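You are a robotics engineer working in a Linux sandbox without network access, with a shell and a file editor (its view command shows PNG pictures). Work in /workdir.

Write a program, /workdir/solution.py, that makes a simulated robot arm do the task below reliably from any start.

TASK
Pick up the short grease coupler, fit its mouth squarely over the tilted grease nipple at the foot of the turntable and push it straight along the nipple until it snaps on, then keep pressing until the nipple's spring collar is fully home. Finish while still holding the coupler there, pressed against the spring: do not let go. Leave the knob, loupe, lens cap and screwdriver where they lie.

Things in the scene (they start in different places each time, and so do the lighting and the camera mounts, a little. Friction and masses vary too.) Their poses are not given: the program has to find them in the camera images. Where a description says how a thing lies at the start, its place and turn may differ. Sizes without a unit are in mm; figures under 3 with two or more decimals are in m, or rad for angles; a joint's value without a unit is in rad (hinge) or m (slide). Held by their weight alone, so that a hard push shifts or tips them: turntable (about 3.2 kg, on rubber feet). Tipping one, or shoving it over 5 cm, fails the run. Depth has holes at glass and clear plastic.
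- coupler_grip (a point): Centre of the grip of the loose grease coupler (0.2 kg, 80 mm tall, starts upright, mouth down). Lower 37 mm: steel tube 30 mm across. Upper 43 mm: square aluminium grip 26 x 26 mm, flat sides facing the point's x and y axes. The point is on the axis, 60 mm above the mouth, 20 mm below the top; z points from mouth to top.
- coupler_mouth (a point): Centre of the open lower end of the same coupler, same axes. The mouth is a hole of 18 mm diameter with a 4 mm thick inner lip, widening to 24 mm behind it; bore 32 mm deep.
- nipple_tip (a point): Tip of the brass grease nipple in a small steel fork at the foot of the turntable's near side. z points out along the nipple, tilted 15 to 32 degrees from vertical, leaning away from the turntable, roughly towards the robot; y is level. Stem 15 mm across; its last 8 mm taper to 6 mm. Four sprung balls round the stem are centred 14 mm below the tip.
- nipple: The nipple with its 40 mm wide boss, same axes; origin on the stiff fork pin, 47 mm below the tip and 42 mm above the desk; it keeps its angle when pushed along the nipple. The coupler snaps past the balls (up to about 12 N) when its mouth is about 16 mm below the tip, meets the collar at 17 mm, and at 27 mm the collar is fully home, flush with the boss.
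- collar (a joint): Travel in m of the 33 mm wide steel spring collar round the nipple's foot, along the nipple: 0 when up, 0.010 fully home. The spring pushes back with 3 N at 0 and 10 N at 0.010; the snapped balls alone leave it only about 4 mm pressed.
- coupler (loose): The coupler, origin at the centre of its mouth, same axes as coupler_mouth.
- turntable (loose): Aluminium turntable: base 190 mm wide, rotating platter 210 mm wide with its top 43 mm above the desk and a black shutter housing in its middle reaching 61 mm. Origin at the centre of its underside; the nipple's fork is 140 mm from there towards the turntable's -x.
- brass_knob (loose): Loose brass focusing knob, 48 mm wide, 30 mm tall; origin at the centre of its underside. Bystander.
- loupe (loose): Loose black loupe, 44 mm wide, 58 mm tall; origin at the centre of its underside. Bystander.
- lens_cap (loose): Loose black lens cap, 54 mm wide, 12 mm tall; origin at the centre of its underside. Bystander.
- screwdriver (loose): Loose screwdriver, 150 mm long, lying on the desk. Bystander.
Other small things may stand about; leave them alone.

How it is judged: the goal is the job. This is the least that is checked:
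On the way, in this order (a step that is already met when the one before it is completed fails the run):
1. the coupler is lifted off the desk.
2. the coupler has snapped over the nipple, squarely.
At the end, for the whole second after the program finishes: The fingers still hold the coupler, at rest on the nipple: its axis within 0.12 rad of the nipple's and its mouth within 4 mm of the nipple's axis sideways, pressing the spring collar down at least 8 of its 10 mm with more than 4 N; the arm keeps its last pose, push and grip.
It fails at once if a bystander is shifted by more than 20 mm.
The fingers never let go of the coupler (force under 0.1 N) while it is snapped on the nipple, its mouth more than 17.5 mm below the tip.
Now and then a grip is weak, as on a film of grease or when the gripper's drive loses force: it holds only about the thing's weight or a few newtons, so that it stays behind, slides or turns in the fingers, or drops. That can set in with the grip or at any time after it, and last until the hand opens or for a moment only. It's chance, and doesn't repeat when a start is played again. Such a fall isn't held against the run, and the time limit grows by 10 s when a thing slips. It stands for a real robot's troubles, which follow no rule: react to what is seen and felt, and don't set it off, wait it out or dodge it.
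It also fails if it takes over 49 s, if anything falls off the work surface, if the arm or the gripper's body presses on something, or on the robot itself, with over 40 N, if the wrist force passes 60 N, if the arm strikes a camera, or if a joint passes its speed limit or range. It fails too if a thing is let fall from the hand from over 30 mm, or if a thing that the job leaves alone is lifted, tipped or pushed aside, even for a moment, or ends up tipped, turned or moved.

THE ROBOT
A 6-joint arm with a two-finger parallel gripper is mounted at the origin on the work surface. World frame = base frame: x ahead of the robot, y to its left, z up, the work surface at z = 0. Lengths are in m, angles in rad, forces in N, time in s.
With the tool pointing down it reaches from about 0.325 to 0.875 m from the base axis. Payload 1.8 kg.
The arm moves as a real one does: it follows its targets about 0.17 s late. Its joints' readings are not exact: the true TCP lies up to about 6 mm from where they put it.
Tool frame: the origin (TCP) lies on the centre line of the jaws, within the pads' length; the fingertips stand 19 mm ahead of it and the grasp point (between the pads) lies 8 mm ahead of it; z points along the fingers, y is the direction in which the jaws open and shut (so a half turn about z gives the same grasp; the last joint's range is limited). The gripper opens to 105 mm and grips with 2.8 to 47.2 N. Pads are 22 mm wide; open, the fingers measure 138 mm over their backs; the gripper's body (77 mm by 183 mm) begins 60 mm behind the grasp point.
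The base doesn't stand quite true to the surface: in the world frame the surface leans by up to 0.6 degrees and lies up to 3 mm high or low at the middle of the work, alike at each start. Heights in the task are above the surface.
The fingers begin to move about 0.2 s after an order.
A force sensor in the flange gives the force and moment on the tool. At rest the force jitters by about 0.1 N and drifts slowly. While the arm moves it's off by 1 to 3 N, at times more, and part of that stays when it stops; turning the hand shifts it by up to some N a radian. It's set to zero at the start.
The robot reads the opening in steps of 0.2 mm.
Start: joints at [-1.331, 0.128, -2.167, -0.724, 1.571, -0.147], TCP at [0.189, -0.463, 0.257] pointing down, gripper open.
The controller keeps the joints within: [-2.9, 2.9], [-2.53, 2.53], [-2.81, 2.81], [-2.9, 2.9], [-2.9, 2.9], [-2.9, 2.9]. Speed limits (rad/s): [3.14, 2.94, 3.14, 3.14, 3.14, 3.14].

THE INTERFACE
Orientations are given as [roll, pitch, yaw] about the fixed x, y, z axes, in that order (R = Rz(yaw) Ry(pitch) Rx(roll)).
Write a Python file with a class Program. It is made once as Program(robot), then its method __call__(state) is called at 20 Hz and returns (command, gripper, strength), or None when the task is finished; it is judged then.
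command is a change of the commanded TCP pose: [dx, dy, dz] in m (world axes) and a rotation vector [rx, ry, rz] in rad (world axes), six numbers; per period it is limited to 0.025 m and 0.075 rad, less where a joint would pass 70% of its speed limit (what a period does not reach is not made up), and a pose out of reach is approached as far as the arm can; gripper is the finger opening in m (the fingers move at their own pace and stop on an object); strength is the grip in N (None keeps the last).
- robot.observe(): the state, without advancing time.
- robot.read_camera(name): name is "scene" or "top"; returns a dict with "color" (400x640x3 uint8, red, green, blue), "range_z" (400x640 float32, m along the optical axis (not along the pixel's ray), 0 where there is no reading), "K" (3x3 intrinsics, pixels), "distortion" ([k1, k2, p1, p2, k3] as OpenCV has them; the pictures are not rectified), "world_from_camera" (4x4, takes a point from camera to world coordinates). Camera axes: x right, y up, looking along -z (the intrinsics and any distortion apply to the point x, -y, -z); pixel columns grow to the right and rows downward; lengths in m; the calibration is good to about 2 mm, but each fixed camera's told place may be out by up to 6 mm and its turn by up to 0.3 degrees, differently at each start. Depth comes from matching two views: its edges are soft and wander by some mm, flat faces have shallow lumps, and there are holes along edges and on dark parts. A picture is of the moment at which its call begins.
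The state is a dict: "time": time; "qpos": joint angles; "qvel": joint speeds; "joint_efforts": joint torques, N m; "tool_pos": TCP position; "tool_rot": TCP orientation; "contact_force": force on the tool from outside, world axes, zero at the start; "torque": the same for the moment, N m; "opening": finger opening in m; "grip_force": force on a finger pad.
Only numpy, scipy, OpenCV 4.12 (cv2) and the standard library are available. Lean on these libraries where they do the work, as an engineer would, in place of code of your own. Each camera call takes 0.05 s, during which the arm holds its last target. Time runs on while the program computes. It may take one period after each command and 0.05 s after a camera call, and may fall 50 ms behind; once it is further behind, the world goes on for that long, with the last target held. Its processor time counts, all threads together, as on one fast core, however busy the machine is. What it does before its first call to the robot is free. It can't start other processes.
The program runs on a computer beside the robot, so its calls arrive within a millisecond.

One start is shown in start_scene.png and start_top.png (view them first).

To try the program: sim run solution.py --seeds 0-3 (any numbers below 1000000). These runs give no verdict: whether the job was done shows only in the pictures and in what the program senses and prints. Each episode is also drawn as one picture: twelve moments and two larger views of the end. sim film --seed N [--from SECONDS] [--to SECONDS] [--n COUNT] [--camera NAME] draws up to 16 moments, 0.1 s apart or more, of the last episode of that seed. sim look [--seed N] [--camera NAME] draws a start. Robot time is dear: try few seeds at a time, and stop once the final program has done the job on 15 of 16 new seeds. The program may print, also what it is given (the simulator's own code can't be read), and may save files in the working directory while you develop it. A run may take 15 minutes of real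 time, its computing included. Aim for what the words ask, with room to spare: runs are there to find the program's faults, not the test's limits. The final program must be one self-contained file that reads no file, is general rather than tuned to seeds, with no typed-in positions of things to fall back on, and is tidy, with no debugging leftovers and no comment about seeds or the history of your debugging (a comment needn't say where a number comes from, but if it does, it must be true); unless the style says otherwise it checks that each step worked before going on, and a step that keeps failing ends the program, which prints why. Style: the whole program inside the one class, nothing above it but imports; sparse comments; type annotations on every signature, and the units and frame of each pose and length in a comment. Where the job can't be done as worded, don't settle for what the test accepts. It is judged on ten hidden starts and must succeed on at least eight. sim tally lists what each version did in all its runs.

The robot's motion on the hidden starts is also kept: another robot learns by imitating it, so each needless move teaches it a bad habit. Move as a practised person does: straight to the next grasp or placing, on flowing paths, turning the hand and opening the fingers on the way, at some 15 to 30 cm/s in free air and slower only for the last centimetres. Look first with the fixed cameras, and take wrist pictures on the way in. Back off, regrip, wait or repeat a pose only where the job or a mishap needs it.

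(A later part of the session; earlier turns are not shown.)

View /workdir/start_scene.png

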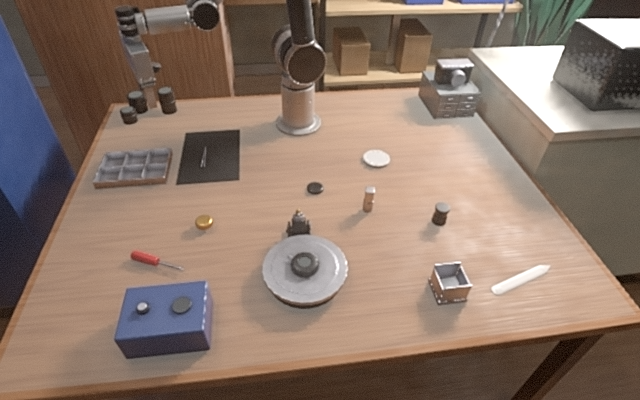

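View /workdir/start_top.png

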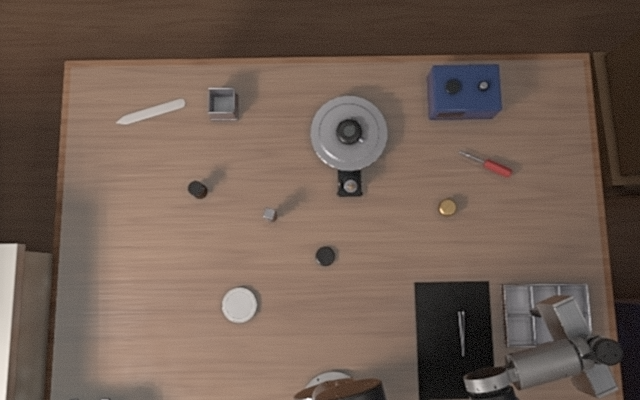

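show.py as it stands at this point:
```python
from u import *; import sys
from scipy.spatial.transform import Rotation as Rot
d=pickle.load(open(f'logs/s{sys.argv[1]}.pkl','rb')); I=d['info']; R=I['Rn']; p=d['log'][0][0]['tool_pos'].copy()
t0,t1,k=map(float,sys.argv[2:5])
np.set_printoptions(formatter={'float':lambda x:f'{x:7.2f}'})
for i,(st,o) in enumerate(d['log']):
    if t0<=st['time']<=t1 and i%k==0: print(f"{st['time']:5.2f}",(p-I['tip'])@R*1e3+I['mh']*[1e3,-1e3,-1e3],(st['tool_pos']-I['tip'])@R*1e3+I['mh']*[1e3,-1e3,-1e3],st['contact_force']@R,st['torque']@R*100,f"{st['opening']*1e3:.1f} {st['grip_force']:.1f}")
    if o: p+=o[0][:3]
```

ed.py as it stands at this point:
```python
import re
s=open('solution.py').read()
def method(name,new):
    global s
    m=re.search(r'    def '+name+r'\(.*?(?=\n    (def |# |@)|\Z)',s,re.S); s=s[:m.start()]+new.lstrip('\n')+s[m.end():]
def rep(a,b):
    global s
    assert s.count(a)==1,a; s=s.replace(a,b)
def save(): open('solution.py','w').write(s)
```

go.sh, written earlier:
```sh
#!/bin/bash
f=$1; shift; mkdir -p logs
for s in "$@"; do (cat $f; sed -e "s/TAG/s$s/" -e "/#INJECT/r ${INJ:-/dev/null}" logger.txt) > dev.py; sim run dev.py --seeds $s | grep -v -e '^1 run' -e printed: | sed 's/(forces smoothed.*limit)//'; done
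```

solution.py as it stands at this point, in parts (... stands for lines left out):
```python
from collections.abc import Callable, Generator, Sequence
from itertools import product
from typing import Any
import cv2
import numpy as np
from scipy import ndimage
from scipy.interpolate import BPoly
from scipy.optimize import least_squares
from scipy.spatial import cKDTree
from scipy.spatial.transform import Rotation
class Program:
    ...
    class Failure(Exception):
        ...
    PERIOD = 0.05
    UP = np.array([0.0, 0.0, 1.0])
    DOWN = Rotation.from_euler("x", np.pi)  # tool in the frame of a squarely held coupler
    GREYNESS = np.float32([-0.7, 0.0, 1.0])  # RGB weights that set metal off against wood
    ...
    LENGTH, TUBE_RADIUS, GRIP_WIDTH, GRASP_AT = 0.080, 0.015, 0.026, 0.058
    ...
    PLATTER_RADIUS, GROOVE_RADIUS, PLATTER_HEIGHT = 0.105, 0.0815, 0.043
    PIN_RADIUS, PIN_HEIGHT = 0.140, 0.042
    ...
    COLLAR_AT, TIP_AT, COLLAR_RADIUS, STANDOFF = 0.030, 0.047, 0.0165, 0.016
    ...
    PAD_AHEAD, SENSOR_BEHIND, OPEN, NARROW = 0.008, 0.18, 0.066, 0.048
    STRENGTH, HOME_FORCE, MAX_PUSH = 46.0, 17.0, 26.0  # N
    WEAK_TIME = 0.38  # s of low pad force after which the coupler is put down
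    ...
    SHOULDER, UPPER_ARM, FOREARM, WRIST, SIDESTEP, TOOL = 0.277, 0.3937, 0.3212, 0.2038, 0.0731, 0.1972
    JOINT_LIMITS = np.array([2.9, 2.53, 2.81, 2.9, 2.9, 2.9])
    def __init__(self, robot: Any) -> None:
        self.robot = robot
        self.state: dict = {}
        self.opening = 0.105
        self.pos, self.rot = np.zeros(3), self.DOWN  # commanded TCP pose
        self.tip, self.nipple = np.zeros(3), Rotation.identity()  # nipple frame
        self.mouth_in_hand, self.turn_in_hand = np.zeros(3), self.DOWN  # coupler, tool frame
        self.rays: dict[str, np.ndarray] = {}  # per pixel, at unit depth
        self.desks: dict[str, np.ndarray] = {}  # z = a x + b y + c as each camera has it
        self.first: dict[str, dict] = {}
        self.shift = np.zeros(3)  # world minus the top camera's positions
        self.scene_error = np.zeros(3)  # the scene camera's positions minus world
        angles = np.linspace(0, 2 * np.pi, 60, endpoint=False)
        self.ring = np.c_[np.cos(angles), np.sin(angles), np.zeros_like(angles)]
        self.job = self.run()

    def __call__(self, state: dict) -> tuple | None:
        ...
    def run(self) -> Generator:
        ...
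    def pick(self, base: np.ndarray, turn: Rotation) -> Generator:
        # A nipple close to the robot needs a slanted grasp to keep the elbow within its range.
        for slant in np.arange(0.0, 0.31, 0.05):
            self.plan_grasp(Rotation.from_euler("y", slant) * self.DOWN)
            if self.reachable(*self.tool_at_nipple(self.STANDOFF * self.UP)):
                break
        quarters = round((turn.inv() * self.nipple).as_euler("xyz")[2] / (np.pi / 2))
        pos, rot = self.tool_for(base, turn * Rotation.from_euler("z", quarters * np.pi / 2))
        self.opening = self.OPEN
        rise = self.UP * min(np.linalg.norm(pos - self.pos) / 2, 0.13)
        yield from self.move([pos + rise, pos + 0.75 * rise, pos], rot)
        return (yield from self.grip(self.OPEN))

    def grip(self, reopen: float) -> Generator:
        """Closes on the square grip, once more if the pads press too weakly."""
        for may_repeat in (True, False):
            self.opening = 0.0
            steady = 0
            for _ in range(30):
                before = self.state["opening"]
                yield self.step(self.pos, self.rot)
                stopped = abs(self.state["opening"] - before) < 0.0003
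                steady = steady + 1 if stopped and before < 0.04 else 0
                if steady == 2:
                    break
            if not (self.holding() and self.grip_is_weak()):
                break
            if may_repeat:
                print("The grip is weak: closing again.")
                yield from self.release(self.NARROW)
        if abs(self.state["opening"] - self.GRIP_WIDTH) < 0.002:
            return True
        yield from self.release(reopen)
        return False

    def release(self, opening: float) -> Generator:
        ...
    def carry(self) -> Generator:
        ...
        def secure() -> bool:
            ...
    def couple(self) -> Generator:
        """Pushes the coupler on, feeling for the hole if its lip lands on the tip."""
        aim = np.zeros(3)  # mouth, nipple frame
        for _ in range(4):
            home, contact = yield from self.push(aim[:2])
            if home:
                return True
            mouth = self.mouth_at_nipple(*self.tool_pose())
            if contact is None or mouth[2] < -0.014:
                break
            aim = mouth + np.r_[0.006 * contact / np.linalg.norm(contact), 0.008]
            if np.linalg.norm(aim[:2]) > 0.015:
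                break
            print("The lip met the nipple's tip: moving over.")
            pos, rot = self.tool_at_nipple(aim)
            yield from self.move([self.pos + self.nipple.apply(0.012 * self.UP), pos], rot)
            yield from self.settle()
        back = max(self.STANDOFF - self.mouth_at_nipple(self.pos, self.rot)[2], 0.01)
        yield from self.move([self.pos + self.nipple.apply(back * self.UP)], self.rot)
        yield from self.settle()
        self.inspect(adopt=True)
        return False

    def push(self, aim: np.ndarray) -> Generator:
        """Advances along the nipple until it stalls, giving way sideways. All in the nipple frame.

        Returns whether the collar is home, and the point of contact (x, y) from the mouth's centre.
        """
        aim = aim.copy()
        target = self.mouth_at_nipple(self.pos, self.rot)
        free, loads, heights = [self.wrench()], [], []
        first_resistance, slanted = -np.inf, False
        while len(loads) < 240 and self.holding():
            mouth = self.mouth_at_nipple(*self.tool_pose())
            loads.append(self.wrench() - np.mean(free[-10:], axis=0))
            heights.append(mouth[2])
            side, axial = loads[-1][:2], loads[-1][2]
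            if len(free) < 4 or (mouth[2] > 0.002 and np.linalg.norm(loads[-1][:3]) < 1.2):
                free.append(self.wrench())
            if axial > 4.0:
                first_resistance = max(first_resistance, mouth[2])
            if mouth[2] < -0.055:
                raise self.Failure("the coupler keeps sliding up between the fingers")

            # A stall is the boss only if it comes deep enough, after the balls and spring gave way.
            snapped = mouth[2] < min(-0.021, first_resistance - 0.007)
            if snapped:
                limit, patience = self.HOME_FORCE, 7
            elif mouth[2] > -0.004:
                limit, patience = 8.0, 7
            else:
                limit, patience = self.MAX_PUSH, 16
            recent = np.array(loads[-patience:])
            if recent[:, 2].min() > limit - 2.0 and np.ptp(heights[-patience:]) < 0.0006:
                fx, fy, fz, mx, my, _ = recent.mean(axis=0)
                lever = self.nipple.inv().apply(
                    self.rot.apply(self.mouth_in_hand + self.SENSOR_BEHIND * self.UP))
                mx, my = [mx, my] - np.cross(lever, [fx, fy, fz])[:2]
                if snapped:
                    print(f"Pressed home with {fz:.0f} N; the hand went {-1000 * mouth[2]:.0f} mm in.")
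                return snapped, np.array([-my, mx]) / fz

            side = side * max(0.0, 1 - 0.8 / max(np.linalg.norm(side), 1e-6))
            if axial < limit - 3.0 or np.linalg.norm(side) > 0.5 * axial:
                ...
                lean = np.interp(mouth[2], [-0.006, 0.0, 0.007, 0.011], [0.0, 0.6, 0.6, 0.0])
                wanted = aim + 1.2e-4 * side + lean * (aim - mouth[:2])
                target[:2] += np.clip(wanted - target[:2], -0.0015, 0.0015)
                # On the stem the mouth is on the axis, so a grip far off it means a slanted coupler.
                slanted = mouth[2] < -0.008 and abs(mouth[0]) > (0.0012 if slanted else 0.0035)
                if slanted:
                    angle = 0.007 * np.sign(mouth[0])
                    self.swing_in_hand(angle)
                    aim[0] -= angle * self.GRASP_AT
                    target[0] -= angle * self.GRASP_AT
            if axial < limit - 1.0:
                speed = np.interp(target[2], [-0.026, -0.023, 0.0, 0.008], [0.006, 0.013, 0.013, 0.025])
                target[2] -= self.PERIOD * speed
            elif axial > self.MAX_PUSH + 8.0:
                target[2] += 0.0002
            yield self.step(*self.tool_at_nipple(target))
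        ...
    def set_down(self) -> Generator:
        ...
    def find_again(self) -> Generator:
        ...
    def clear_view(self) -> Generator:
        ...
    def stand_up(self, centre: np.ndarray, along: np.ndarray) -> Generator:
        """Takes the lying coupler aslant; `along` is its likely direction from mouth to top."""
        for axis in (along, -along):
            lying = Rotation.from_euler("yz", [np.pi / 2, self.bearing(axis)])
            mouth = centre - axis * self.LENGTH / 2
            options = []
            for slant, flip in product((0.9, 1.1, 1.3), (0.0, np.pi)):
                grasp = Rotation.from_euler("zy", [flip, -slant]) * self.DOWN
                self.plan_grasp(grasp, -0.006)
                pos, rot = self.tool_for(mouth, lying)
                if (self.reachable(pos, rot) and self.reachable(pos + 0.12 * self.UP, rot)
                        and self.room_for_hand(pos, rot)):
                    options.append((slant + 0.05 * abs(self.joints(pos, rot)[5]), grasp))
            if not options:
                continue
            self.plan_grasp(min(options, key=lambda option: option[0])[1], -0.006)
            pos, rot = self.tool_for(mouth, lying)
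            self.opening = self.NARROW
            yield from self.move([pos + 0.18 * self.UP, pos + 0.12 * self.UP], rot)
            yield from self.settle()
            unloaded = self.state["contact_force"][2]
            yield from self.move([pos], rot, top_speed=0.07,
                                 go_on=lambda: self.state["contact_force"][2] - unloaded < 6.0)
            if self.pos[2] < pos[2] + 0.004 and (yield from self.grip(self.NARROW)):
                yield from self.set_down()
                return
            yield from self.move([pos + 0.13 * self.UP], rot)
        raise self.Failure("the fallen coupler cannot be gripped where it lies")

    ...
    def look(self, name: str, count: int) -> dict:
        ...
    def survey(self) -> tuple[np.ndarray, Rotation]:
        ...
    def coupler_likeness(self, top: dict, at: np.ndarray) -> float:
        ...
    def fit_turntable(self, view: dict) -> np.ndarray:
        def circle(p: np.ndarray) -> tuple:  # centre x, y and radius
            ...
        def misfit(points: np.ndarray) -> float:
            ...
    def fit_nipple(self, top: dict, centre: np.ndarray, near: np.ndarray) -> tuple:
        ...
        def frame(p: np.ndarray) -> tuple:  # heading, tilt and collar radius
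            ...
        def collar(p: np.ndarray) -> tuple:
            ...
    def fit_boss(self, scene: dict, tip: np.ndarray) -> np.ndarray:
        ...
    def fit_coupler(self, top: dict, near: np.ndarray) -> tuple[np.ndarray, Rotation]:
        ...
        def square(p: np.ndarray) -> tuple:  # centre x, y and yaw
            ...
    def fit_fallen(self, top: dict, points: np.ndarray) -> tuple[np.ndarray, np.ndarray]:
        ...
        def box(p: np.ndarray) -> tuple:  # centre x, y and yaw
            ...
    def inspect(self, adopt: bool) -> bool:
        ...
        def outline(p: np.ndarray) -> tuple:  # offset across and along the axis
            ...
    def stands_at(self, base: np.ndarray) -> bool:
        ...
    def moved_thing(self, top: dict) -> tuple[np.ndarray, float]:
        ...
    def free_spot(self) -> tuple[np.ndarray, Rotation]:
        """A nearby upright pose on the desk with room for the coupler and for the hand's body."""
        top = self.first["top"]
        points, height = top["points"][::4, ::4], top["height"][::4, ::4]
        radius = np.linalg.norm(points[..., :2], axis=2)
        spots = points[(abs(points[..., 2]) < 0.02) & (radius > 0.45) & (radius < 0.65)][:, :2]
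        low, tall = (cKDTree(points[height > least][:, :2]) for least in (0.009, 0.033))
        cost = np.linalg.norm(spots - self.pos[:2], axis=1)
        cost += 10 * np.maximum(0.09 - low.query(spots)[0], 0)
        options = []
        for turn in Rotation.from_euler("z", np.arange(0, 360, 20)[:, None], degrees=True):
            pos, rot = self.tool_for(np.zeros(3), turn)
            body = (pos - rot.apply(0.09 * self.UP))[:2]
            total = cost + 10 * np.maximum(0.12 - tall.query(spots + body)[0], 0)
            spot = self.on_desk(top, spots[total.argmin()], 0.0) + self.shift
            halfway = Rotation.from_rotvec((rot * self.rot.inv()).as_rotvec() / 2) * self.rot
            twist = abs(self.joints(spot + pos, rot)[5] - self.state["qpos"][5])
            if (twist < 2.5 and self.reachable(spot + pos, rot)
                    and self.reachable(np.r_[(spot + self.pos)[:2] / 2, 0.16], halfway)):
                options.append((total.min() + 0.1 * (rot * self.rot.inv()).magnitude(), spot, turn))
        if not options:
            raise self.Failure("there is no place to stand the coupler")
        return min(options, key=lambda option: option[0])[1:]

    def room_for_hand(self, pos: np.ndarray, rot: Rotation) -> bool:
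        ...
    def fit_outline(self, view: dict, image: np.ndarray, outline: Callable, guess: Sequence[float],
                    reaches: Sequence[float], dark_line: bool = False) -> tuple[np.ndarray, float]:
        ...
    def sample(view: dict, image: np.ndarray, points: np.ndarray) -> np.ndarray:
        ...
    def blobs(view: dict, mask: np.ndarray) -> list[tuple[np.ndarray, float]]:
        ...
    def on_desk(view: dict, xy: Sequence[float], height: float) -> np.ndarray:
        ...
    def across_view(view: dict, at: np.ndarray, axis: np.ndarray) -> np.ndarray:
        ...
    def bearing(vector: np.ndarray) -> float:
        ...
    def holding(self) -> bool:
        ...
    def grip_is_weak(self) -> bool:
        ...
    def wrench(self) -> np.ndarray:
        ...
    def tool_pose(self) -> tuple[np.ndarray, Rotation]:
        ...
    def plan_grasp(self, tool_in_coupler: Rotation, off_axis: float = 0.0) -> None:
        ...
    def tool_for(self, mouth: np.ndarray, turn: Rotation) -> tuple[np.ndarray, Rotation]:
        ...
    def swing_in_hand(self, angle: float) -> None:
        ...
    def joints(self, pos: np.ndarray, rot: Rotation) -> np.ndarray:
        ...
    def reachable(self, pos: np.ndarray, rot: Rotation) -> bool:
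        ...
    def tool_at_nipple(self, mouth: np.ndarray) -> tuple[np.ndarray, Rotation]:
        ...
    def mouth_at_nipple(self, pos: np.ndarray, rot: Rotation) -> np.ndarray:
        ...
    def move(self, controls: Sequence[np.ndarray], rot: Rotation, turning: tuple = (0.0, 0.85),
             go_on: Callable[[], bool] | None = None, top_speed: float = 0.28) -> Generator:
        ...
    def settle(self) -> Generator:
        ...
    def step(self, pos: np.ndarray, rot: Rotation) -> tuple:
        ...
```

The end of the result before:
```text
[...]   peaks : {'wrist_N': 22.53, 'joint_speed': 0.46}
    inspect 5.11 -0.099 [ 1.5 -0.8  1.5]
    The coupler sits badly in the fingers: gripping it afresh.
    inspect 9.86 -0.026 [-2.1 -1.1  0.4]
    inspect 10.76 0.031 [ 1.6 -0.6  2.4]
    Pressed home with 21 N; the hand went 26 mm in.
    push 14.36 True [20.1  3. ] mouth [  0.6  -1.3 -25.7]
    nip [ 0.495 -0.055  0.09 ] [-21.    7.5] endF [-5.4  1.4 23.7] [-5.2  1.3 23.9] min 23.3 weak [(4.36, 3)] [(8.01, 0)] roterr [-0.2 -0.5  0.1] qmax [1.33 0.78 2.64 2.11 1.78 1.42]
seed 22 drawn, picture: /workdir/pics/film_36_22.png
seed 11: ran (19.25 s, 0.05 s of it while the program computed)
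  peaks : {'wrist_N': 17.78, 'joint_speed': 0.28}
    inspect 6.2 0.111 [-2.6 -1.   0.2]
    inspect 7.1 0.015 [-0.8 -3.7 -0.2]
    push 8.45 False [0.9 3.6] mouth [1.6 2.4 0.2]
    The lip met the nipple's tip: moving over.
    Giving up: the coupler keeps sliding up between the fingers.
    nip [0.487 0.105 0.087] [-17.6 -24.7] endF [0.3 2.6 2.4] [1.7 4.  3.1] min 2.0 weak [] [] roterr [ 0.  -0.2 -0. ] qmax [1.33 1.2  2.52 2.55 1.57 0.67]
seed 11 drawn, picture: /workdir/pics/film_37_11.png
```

```bash
cd /workdir; python3 show.py 11 7.2 10.2 1; python3 show.py 11 10.2 18 8;  python3 show.py 21 3 5 2
```

View /workdir/pics/film_37_11.png

View /workdir/pics/film_33_3.png

```text
 7.20 [ -24.34   -9.89   20.49] [ -21.83  -11.02   23.18] [  -0.89    0.78   -1.39] [  -0.54   35.18    0.75] 25.7 46.0
 7.25 [ -25.49   -8.39   19.24] [ -21.61  -10.94   23.38] [  -0.94    1.35   -0.94] [   1.21   33.32    2.14] 25.7 46.0
 7.30 [ -25.49   -6.89   17.99] [ -21.49  -10.85   23.18] [  -0.79    0.57   -1.04] [  -0.92   33.08    0.79] 25.7 46.0
 7.35 [ -25.49   -5.39   16.74] [ -21.85  -10.86   22.13] [  -0.90    1.02   -1.72] [  -0.76   32.61    0.64] 25.7 46.0
 7.40 [ -25.49   -3.89   15.49] [ -22.73  -11.03   20.25] [  -1.14    1.08   -1.40] [   1.33   35.54    0.89] 25.7 46.0
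 7.45 [ -25.49   -2.39   14.24] [ -24.06  -11.00   18.05] [  -0.78    0.68   -1.40] [  -2.58   32.32    0.99] 25.7 46.0
 7.50 [ -25.49   -0.89   12.99] [ -25.79  -10.29   15.94] [  -1.33    0.48   -2.03] [  -5.99   41.13   -0.48] 25.7 46.0
 7.55 [ -25.39    0.61   11.81] [ -26.46   -8.53   14.43] [  -1.47    0.52   -1.57] [   2.94   39.37   -1.03] 25.7 46.0
 7.60 [ -24.97    2.11   10.72] [ -26.15   -6.41   13.42] [  -0.80    0.16   -1.69] [   0.17   35.72   -0.23] 25.7 46.0
 7.65 [ -24.97    3.45    9.70] [ -25.79   -4.09   12.55] [  -0.56    0.95   -1.41] [   1.60   35.35    0.84] 25.7 46.0
 7.70 [ -25.17    2.58    8.77] [ -25.42   -1.92   11.71] [  -0.72    0.79   -1.32] [   2.29   34.81   -0.71] 25.7 46.0
 7.75 [ -25.44    1.25    7.90] [ -25.17   -0.17   10.95] [  -0.38    0.84   -1.42] [   3.37   34.26   -0.26] 25.7 46.0
 7.80 [ -25.64    0.16    7.10] [ -25.06    0.77   10.26] [  -0.58    0.96   -1.60] [   3.14   36.03   -0.61] 25.7 46.0
 7.85 [ -25.76   -0.44    6.36] [ -25.14    0.90    9.51] [  -0.90    0.68   -2.19] [  -2.06   37.30    0.40] 25.7 46.0
 7.90 [ -25.73   -0.53    5.68] [ -25.12    1.02    8.92] [  -1.17    0.46   -1.77] [  -0.36   38.00    0.27] 25.7 46.0
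 7.95 [ -25.78   -0.63    5.03] [ -25.13    1.17    8.40] [  -0.97    0.81   -1.63] [  -0.21   35.76    1.12] 25.7 46.0
 8.00 [ -25.82   -0.74    4.38] [ -25.18    1.23    7.82] [  -0.86    0.52   -1.05] [  -0.97   35.19   -0.46] 25.7 46.0
 8.05 [ -25.82   -0.80    3.73] [ -25.28    1.29    7.25] [  -0.92    0.36   -1.58] [   0.23   36.19    1.77] 25.7 46.0
 8.10 [ -25.78   -0.84    3.08] [ -25.37    1.35    6.70] [  -0.93    0.55    1.25] [  -8.75   40.84   -0.67] 25.7 46.0
 8.15 [ -25.75   -0.89    2.43] [ -25.18    1.51    6.52] [  -1.65   -0.30    5.83] [ -28.20   60.28   -0.69] 25.7 46.0
 8.20 [ -25.75   -0.89    2.43] [ -25.00    1.65    6.37] [  -2.49   -0.64   10.66] [ -49.67   76.71   -1.38] 25.7 46.0
 8.25 [ -25.75   -0.89    2.43] [ -24.86    1.77    6.23] [  -3.44   -1.60   14.61] [ -66.50   91.16   -3.01] 25.7 46.0
 8.30 [ -25.75   -0.89    2.43] [ -24.73    1.87    6.15] [  -3.84   -1.97   17.17] [ -76.54   96.75   -4.26] 25.7 46.0
 8.35 [ -25.75   -0.89    2.43] [ -24.67    1.94    6.12] [  -3.77   -1.81   17.48] [ -78.26  103.42   -4.52] 25.7 46.0
 8.40 [ -25.75   -0.89    2.43] [ -24.64    1.96    6.12] [  -4.09   -2.14   17.65] [ -81.81  104.52   -4.20] 25.7 46.0
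 8.45 [ -25.75   -0.89    2.43] [ -24.61    1.95    6.13] [  -4.10   -2.40   17.75] [ -84.97  107.89   -5.23] 25.7 46.0
 8.50 [ -25.75   -0.88    3.18] [ -24.62    1.96    6.12] [  -4.28   -2.06   17.71] [ -84.68  108.88   -5.36] 25.7 46.0
 8.55 [ -25.69   -0.73    5.42] [ -24.62    1.96    6.12] [  -4.12   -2.12   17.70] [ -86.15  108.78   -5.65] 25.7 46.0
 8.60 [ -25.39    0.10    9.00] [ -24.65    1.96    6.12] [  -4.26   -2.31   17.53] [ -84.67  108.57   -4.44] 25.7 46.0
 8.65 [ -24.73    1.98   12.02] [ -24.58    1.96    6.26] [  -2.75   -1.37   11.43] [ -54.05   79.01   -2.47] 25.7 46.0
 8.70 [ -23.90    4.28   13.52] [ -24.86    1.72    6.52] [   1.10    1.64    4.92] [  14.83   -0.16    1.19] 25.7 46.0
 8.75 [ -23.20    6.24   14.01] [ -25.71    1.07    6.84] [  -0.77    0.70   -1.85] [  -0.69   34.27    0.05] 25.7 46.0
 8.80 [ -22.74    7.55   14.11] [ -26.13    0.64    7.68] [  -1.32    0.35   -2.06] [  -4.26   46.33    0.22] 25.7 46.0
 8.85 [ -22.53    8.13   14.10] [ -24.68    1.39    9.74] [  -0.68   -0.10   -1.42] [  -3.51   34.69    0.29] 25.7 46.0
 8.90 [ -22.51    8.20   14.10] [ -22.96    3.11   11.95] [  -0.54    0.73   -1.66] [   0.93   33.18    0.87] 25.7 46.0
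 8.95 [ -22.51    8.20   14.10] [ -21.84    4.68   13.47] [  -0.48    0.50   -1.20] [   2.37   30.74   -0.41] 25.7 46.0
 9.00 [ -22.51    8.20   14.10] [ -21.45    5.75   14.19] [  -0.28    0.86   -1.73] [   3.75   34.45   -0.47] 25.7 46.0
 9.05 [ -22.51    8.20   14.10] [ -21.57    6.36   14.33] [  -0.95    0.76   -1.56] [   2.13   35.33    0.56] 25.7 46.0
 9.10 [ -22.93    8.91   12.85] [ -21.81    6.73   14.24] [  -0.55    0.15   -1.89] [  -0.36   35.47    0.46] 25.7 46.0
 9.15 [ -22.83    8.80   11.68] [ -21.90    7.08   14.27] [  -0.57    0.21   -1.93] [   0.14   35.91    0.99] 25.7 46.0
 9.20 [ -22.79    8.66   10.59] [ -21.78    7.52   14.45] [  -0.48    0.39   -1.76] [   2.08   37.99   -1.23] 25.7 46.0
 9.25 [ -22.83    8.45    9.59] [ -21.58    7.87   14.62] [  -0.78    0.26   -1.67] [   0.18   34.97    1.82] 25.7 46.0
 9.30 [ -22.89    8.30    8.67] [ -21.50    8.00   14.33] [  -0.52    0.63   -1.13] [   0.49   32.31   -0.37] 25.7 46.0
 9.35 [ -22.97    8.27    7.81] [ -21.84    8.01   13.33] [  -0.70    0.88   -1.91] [  -0.61   36.95    1.25] 25.7 46.0
 9.40 [ -22.93    8.31    7.01] [ -22.02    8.11   12.27] [  -0.77    1.22   -1.44] [  -0.98   34.58    0.99] 25.7 46.0
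 9.45 [ -22.88    8.26    6.28] [ -22.32    8.20   10.94] [  -0.72    1.06   -1.36] [   0.67   33.44   -0.77] 25.7 46.0
 9.50 [ -22.70    8.21    5.60] [ -22.71    8.23    9.50] [  -0.45    0.69   -2.34] [   0.22   35.37    0.31] 25.7 46.0
 9.55 [ -22.44    8.21    4.95] [ -23.03    8.28    8.22] [  -1.02    0.97   -1.81] [  -0.58   35.53    0.11] 25.7 46.0
 9.60 [ -22.22    8.19    4.30] [ -23.17    8.40    7.23] [  -0.81    1.02   -1.53] [   0.31   33.83    0.07] 25.7 46.0
 9.65 [ -22.13    8.12    3.65] [ -23.16    8.58    6.50] [  -0.53    1.06   -1.07] [  -2.57   37.10   -0.30] 25.7 46.0
 9.70 [ -22.16    8.01    3.00] [ -22.99    8.82    5.98] [  -0.62    1.02   -1.05] [  10.69   35.63   -0.87] 25.7 46.0
 9.75 [ -22.29    7.84    2.35] [ -22.85    9.03    5.52] [  -1.22    1.66   -0.56] [  13.23   34.85   -0.48] 25.7 46.0
 9.80 [ -22.45    7.80    1.70] [ -22.79    9.19    5.05] [  -0.89    1.63   -0.36] [  18.37   34.36    0.62] 25.7 46.0
 9.85 [ -22.50    7.74    1.05] [ -22.79    9.31    4.57] [  -0.86    1.97    0.25] [  29.16   35.20    0.75] 25.7 46.0
 9.90 [ -22.53    7.81    0.40] [ -22.84    9.40    4.04] [  -0.96    2.32    0.40] [  42.54   34.01    1.87] 25.7 46.0
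 9.95 [ -22.54    7.94   -0.25] [ -22.86    9.51    3.51] [  -1.14    2.98    1.40] [  59.35   34.23    1.83] 25.7 46.0
10.00 [ -22.59    8.16   -0.90] [ -22.87    9.68    2.96] [  -1.44    4.62    1.63] [  81.46   38.70    2.95] 25.7 46.0
10.05 [ -22.68    8.61   -1.55] [ -22.73    9.78    2.35] [  -1.38    5.46    2.41] [ 110.93   43.04    0.94] 25.7 46.0
10.10 [ -22.75    9.04   -2.20] [ -22.43    9.85    1.76] [  -1.44    7.40    3.95] [ 140.97   48.43    2.46] 25.7 46.0
10.15 [ -22.85    9.74   -2.85] [ -22.19   10.05    1.21] [  -1.34    7.46    4.49] [ 150.35   46.70    3.15] 25.7 46.0
10.20 [ -22.89   10.18   -3.50] [ -21.97   10.34    0.63] [  -1.17    7.36    4.67] [ 157.13   46.42    2.25] 25.7 46.0
10.40 [ -22.82   12.10   -6.10] [ -21.14   11.50   -1.98] [   0.30    9.95   -0.13] [ 221.91   13.62    4.09] 25.7 46.1
10.80 [ -21.78   14.97  -11.44] [ -18.09   12.21   -7.71] [   2.41    6.56    0.67] [ 136.91  -49.54    7.72] 25.7 46.0
11.20 [ -21.36   14.09  -16.82] [ -17.56   13.53  -13.96] [  -2.48    0.46    3.54] [  -9.76   66.46    0.49] 25.7 46.0
11.60 [ -20.56   14.16  -20.88] [ -17.31   14.55  -18.17] [  -1.71    1.77    6.33] [   8.51   38.92    1.72] 25.7 46.0
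12.00 [ -23.10   14.65  -23.51] [ -19.74   15.29  -20.36] [  10.11   12.76    1.74] [ 270.19 -226.64   65.49] 25.7 46.1
12.40 [ -23.60   18.75  -26.17] [ -22.38   16.90  -22.43] [   1.33    5.19   11.97] [  93.11  -79.72   31.27] 25.7 46.0
12.80 [ -24.90   21.90  -28.81] [ -24.79   19.47  -26.71] [   2.35    5.51    1.28] [ 113.33  -55.37   41.20] 25.7 46.0
13.20 [ -25.34   23.81  -31.28] [ -27.16   21.08  -30.83] [   0.07    4.73    0.61] [  80.73   -2.96   32.91] 25.7 46.0
13.60 [ -26.16   22.85  -33.68] [ -26.31   22.11  -32.55] [  -2.85    0.70   -1.11] [   1.35   69.39   -0.14] 25.7 46.0
14.00 [ -26.63   22.87  -36.08] [ -25.94   22.74  -33.87] [  -2.04    0.46    1.76] [ -10.80   33.13   -3.16] 25.7 46.0
14.40 [ -26.68   22.80  -38.48] [ -25.59   23.24  -35.02] [  -1.15   -0.53    9.80] [ -29.67  -47.91   -7.50] 25.7 46.0
14.80 [ -26.35   22.64  -40.58] [ -25.07   24.11  -36.12] [   0.76    4.99   10.93] [  92.65 -100.11   34.43] 25.7 46.0
15.20 [ -25.76   25.45  -42.83] [ -23.63   25.37  -38.81] [   3.93    9.74    4.10] [ 204.53 -123.04   73.78] 25.7 46.1
15.60 [ -27.91   27.60  -45.54] [ -24.68   26.38  -43.01] [   1.60    5.58    2.23] [  97.02  -50.01   42.74] 25.7 46.0
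16.00 [ -28.99   29.22  -48.15] [ -28.36   28.05  -46.67] [   2.83    6.12    2.46] [ 102.43  -81.33   54.22] 25.7 46.0
16.40 [ -28.96   30.18  -50.55] [ -28.12   29.37  -48.47] [  -1.04    2.46   -0.04] [  35.96   25.84   20.51] 25.7 46.0
16.80 [ -28.97   30.82  -52.95] [ -28.20   30.18  -50.77] [  -0.57    2.80    0.29] [  47.06   11.55   26.35] 25.7 46.0
17.20 [ -28.98   31.03  -53.55] [ -28.20   30.68  -52.19] [  -0.54    3.03    0.52] [  52.02    4.53   29.69] 25.7 46.0
17.60 [ -28.98   31.03  -53.55] [ -28.27   30.71  -52.59] [   0.62    4.22    1.10] [  68.99  -21.59   39.02] 25.7 46.0
 3.02 [  74.73 -381.41 -121.82] [  75.71 -381.58 -120.48] [  -1.13    0.43    0.63] [   1.01   -3.46    1.17] 36.0 0.0
 3.12 [  74.73 -381.41 -121.82] [  75.91 -381.54 -120.62] [   0.03    0.05    4.44] [   4.99    7.47   -1.92] 25.7 45.8
 3.23 [  74.73 -381.41 -121.82] [  75.91 -381.54 -120.67] [  -0.32    0.61    5.75] [  18.29   26.80   -7.24] 25.7 45.8
 3.33 [  76.03 -381.41 -119.09] [  75.79 -381.55 -120.76] [  -1.11   -0.46    0.84] [  -4.78   -8.29    3.90] 25.9 9.7
 3.42 [  79.88 -381.33 -110.97] [  75.78 -381.56 -120.76] [  -1.21   -0.53   -0.03] [  -5.46  -10.57    4.06] 25.9 8.5
 3.52 [  86.04 -380.49  -97.33] [  75.03 -381.05 -118.40] [  -3.07   -0.04   -1.22] [  -5.25   -5.86    4.34] 25.9 8.4
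 3.62 [  93.43 -376.26  -78.19] [  79.69 -380.95 -107.86] [  -3.50    0.03   -2.88] [  -1.52   -6.03   -2.01] 25.7 46.0
 3.73 [  98.98 -363.59  -55.59] [  87.68 -379.41  -91.31] [  -2.45   -0.18   -1.50] [  -3.71   -4.35    3.67] 25.7 46.0
 3.83 [  99.81 -343.34  -36.42] [  98.20 -372.36  -70.19] [  -1.84   -1.47   -1.88] [  -7.19  -11.34    4.18] 25.7 46.0
 3.92 [  97.24 -319.74  -21.64] [ 105.47 -357.55  -47.93] [  -3.08   -0.70   -0.05] [  -5.14   -8.42    4.08] 25.7 46.0
 4.03 [  92.83 -294.68   -9.99] [ 106.19 -336.36  -29.66] [  -1.48   -0.85    0.25] [  -3.05   -9.12    2.89] 25.7 46.0
 4.12 [  87.88 -268.71   -0.79] [ 101.25 -312.05  -16.66] [  -0.85   -1.49    0.17] [   0.59    3.62   -0.13] 31.0 0.0
 4.22 [  82.49 -242.25    6.61] [  97.31 -286.70   -5.82] [  -0.19   -0.04    0.25] [  -1.89    2.78    2.42] 32.0 0.0
 4.33 [  76.55 -215.58   12.68] [  92.49 -260.54    2.66] [  -1.36    0.69    0.19] [  -0.20    5.70    0.54] 32.0 0.0
 4.42 [  69.95 -188.85   17.77] [  88.12 -233.35   11.13] [  -0.74    0.60    0.88] [   0.41   10.78    2.13] 20.1 0.0
 4.53 [  64.91 -170.16   20.86] [  83.59 -206.51   18.79] [   0.80   -1.12    1.01] [   2.46   14.68    0.97] 4.0 0.0
 4.62 [  62.63 -162.17   22.08] [  76.61 -183.69   22.03] [  -1.23    1.71    0.53] [   7.04   20.90    0.23] 0.4 0.0
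 4.72 [  62.63 -162.17   22.08] [  71.05 -169.33   22.99] [  -1.19    1.47    0.14] [   4.65   23.38   -1.74] 0.4 0.0
 4.83 [  62.63 -162.17   22.08] [  68.75 -163.97   23.68] [  -0.44    0.46    0.09] [   1.07   19.61    0.40] 0.4 0.0
 4.92 [  62.63 -162.17   22.08] [  67.28 -163.04   24.23] [  -0.36    0.99    0.59] [  -0.49   19.92   -0.33] 0.4 0.0
```

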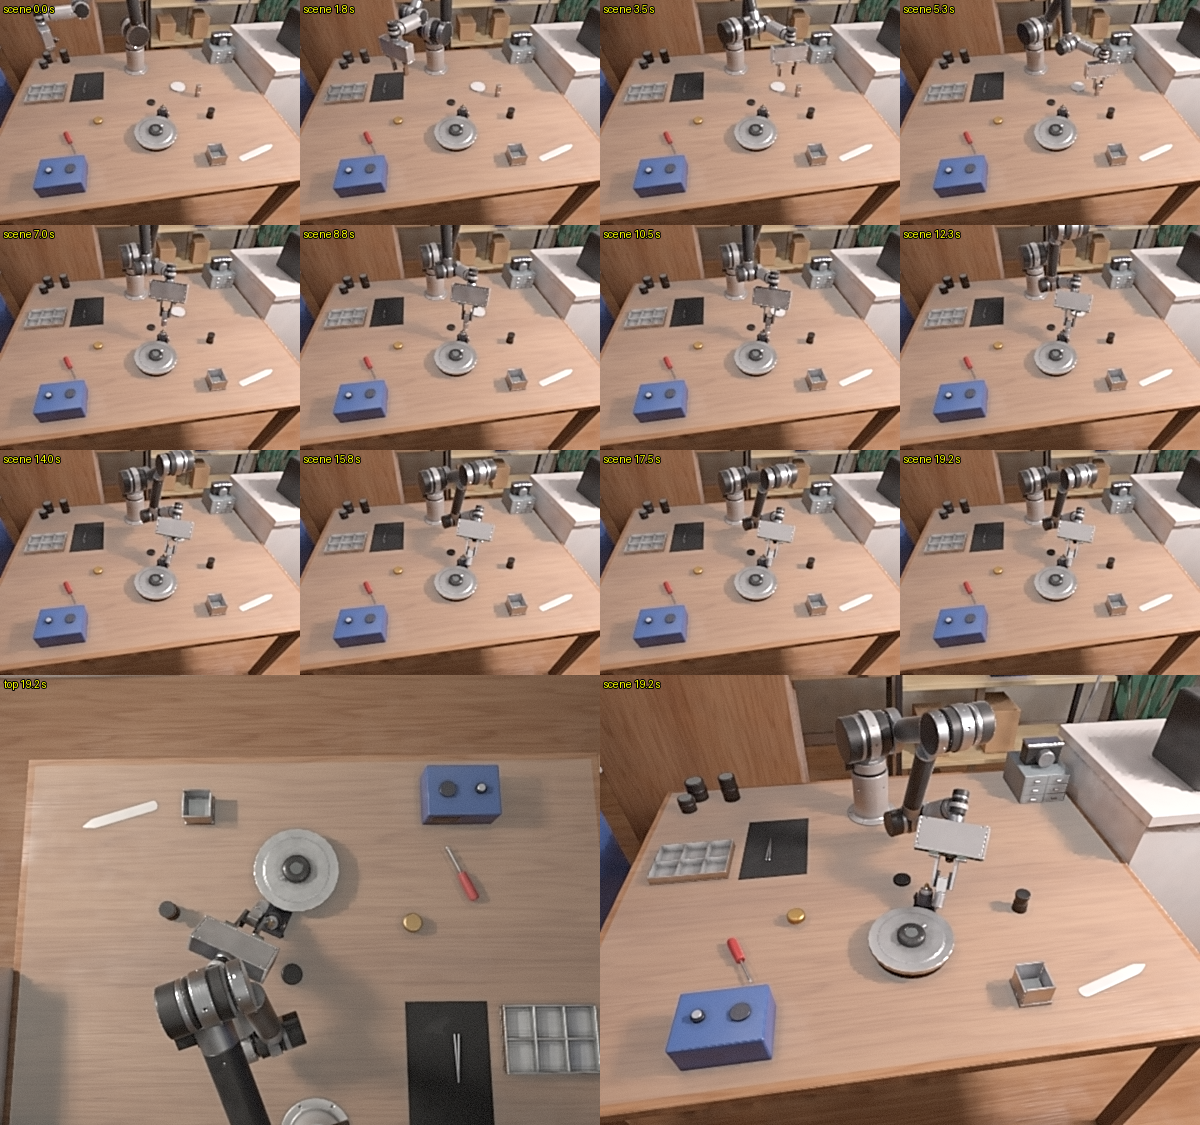

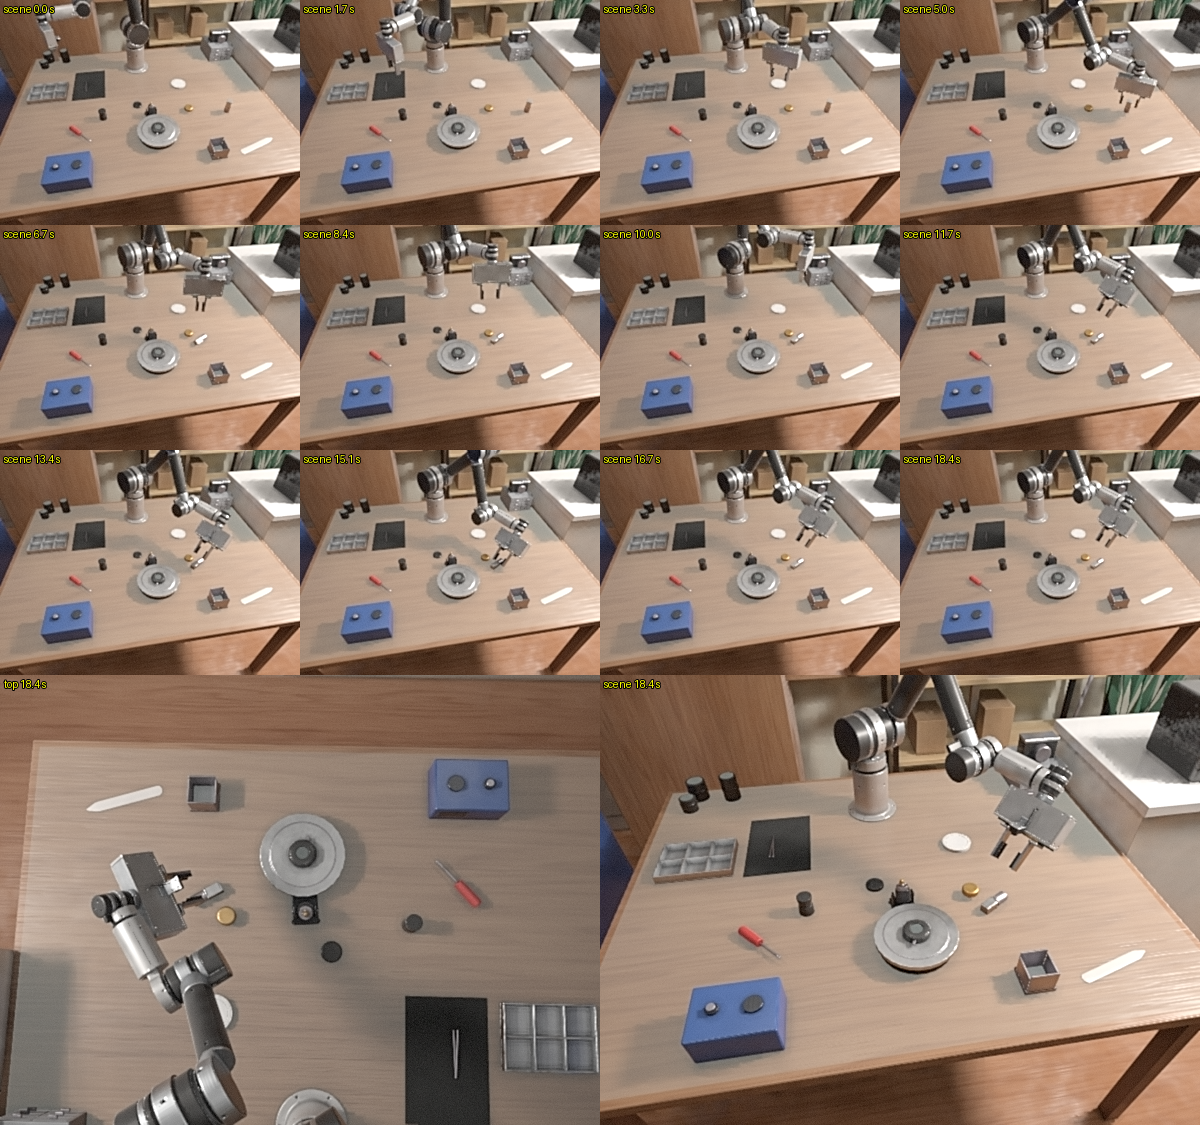

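```bash
cd /workdir; cat > e5.py <<'E'
from ed import *
rep('''                lever = self.nipple.inv().apply(
                    self.rot.apply(self.mouth_in_hand + self.SENSOR_BEHIND * self.UP))
''','''                lever = (self.nipple.inv() * self.rot).apply(self.sensor_to_mouth)
''')
rep('''  # coupler, tool frame
''','''  # coupler, tool frame
        self.sensor_to_mouth = np.zeros(3)  # tool frame, free of camera corrections
''')
method('plan_grasp','''
    def plan_grasp(self, tool_in_coupler: Rotation, point: Sequence[float]) -> None:
        """Sets the coupler's pose in the hand for pads on this point of the coupler's frame."""
        self.turn_in_hand = tool_in_coupler.inv()
        self.mouth_in_hand = self.PAD_AHEAD * self.UP - self.turn_in_hand.apply(point)
        self.sensor_to_mouth = self.mouth_in_hand + self.SENSOR_BEHIND * self.UP
''')
rep('slant) * self.DOWN)','slant) * self.DOWN, self.GRASP_AT * self.UP)')
rep('''            for slant, flip in product((0.9, 1.1, 1.3), (0.0, np.pi)):
                grasp = Rotation.from_euler("zy", [flip, -slant]) * self.DOWN
                self.plan_grasp(grasp, -0.006)
''','''            for (at, width), slant, flip in product(holds, (0.9, 1.1, 1.3), (0.0, np.pi)):
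                grasp = Rotation.from_euler("zy", [flip, -slant]) * self.DOWN, [-0.006, 0.0, at]
                self.plan_grasp(*grasp)
''')
rep('''        for axis in (along, -along):
''','''        holds = ((self.GRASP_AT, self.GRIP_WIDTH), (0.026, 2 * self.TUBE_RADIUS))
        for axis in (along, -along):
''')
rep("options.append((slant + 0.05 * abs(self.joints(pos, rot)[5]), grasp))","cost = slant + 0.05 * abs(self.joints(pos, rot)[5]) - 20 * at\n                    options.append((cost, grasp, width))")
rep("self.plan_grasp(min(options, key=lambda option: option[0])[1], -0.006)","_, grasp, width = min(options, key=lambda option: option[0])\n            self.plan_grasp(*grasp)")
rep("self.grip(self.NARROW)","self.grip(width, self.NARROW)")
rep("self.grip(self.OPEN)","self.grip(self.GRIP_WIDTH, self.OPEN)")
rep("def grip(self, reopen","def grip(self, width: float, reopen")
rep("Closes on the square grip, once more if the pads press too weakly.","Closes, a second time if the pads press weakly; opens again if the width is wrong.")
rep('self.state["opening"] - self.GRIP_WIDTH)','self.state["opening"] - width)')
rep("first_resistance, slanted = -np.inf, False","first_resistance, slanted, squared = -np.inf, False, 0.0")
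rep('''                    self.swing_in_hand(angle)
''','''                    self.swing_in_hand(angle)
                    squared += angle
''')
rep('''            if mouth[2] < -0.055:
''','''            if np.linalg.norm(mouth[:2]) > 0.014 or abs(squared) > 0.28:
                break  # sliding down the outside of the nipple
            if mouth[2] < -0.055:
''')
rep("np.linalg.norm(aim[:2]) > 0.015","np.linalg.norm(aim[:2]) > 0.012")
rep('''            if (twist < 2.5 and self.reachable(spot + pos, rot)
''','''            if (twist < 2.5 and self.reachable(spot + pos, rot)
''')
save()
E
python3 e5.py
cat > missx.txt <<'E'
    def couple(s):
        s.mouth_in_hand=s.mouth_in_hand+[-0.008,0.0,0]
        return (yield from super().couple())
E
INJ=miss.txt ./go.sh solution.py 11; INJ=missx.txt ./go.sh solution.py 13; INJ=drop2.txt ./go.sh solution.py 3
```

```text
seed 11: ran (32.15 s, 0.1 s of it while the program computed)
  peaks : {'wrist_N': 22.17, 'joint_speed': 0.38}
    inspect 6.25 0.078 [-2.8 -1.   0.3]
    inspect 7.15 -0.006 [-0.9 -3.7 -0.3]
    push 8.5 False [ 5.5 -8. ] mouth [ 1.8  2.5 -0.1]
    The lip met the nipple's tip: moving over.
    push 10.0 False [ 5.  -5.9] mouth [ 7.1 -1.9 -0.4]
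    inspect 10.6 -0.045 [-3.6  7.1  0.4]
    The coupler sits badly in the fingers: gripping it afresh.
    inspect 15.75 -0.012 [-0.2 -1.6 -0.8]
    inspect 16.7 -0.015 [ 2.5 -4.2  0. ]
    push 16.7 False True mouth [  6.6 -12.4  18.2]
    inspect 17.25 0.085 [-4.1  8.2 -0.4]
    The coupler sits badly in the fingers: gripping it afresh.
    inspect 22.4 -0.003 [ 0.8 -1.3  1.3]
    inspect 23.3 -0.051 [ 1.9 -3.6  1.8]
    push 24.65 False [11.2 -6.7] mouth [1.6 1.6 0.7]
    The lip met the nipple's tip: moving over.
    push 26.1 False [-2.3 -8. ] mouth [ 9.  -0.7  0.7]
    The lip met the nipple's tip: moving over.
    Pressed home with 21 N; the hand went 25 mm in.
    push 29.8 True [-2.5  3.2] mouth [  0.8  -9.2 -25.5]
    nip [0.487 0.105 0.087] [-17.6 -24.7] endF [-7.9 -3.2 23.1] [-7.7 -3.5 23.2] min 22.9 weak [(13.75, 0)] [(20.4, 0)] roterr [ 0.3 -0.4 -0.4] qmax [1.33 0.8  2.52 2.08 1.57 0.69]
seed 11 drawn, picture: /workdir/pics/film_38_11.png
seed 13: ran (13.68 s, 0.08 s of it while the program computed)
  peaks : {'wrist_N': 28.4, 'joint_speed': 0.29}
    inspect 5.13 0.114 [-2.5  1.7 -1.6]
    inspect 6.03 0.112 [-1.8  2.4 -1.5]
    push 7.38 False [-9.3  2.6] mouth [ 1.9  0.4 -0.8]
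    The lip met the nipple's tip: moving over.
    Pressed home with 25 N; the hand went 25 mm in.
    push 11.33 True [17.2  0.2] mouth [  0.2   0.1 -25.3]
    nip [0.504 0.151 0.08 ] [-19.2 -12.2] endF [-10.4  -3.6  27.6] [-10.4  -4.   27.8] min 27.4 weak [] [] roterr [ 0.1 -0.4 -0. ] qmax [1.33 0.75 2.5  1.86 1.57 0.42]
seed 13 drawn, picture: /workdir/pics/film_39_13.png
seed 3: ran (21.45 s, 0.1 s of it while the program computed)
  peaks : {'wrist_N': 5.45, 'joint_speed': 0.36}
    The coupler is not in the fingers.
    The coupler is not in the fingers.
    The coupler lies on its side: standing it up.
    Giving up: the fallen coupler cannot be gripped where it lies.
    nip [0.494 0.025 0.091] [-16.8   4.1] endF [-2.3 -2.2  0.6] [-2.4 -2.1  0.7] min 0.2 weak [(5.55, 12)] [(10.55, 0)] roterr [-72.5  68.7  97.8] qmax [1.33 0.93 2.42 1.29 1.57 1.39]
seed 3 drawn, picture: /workdir/pics/film_40_3.png
```

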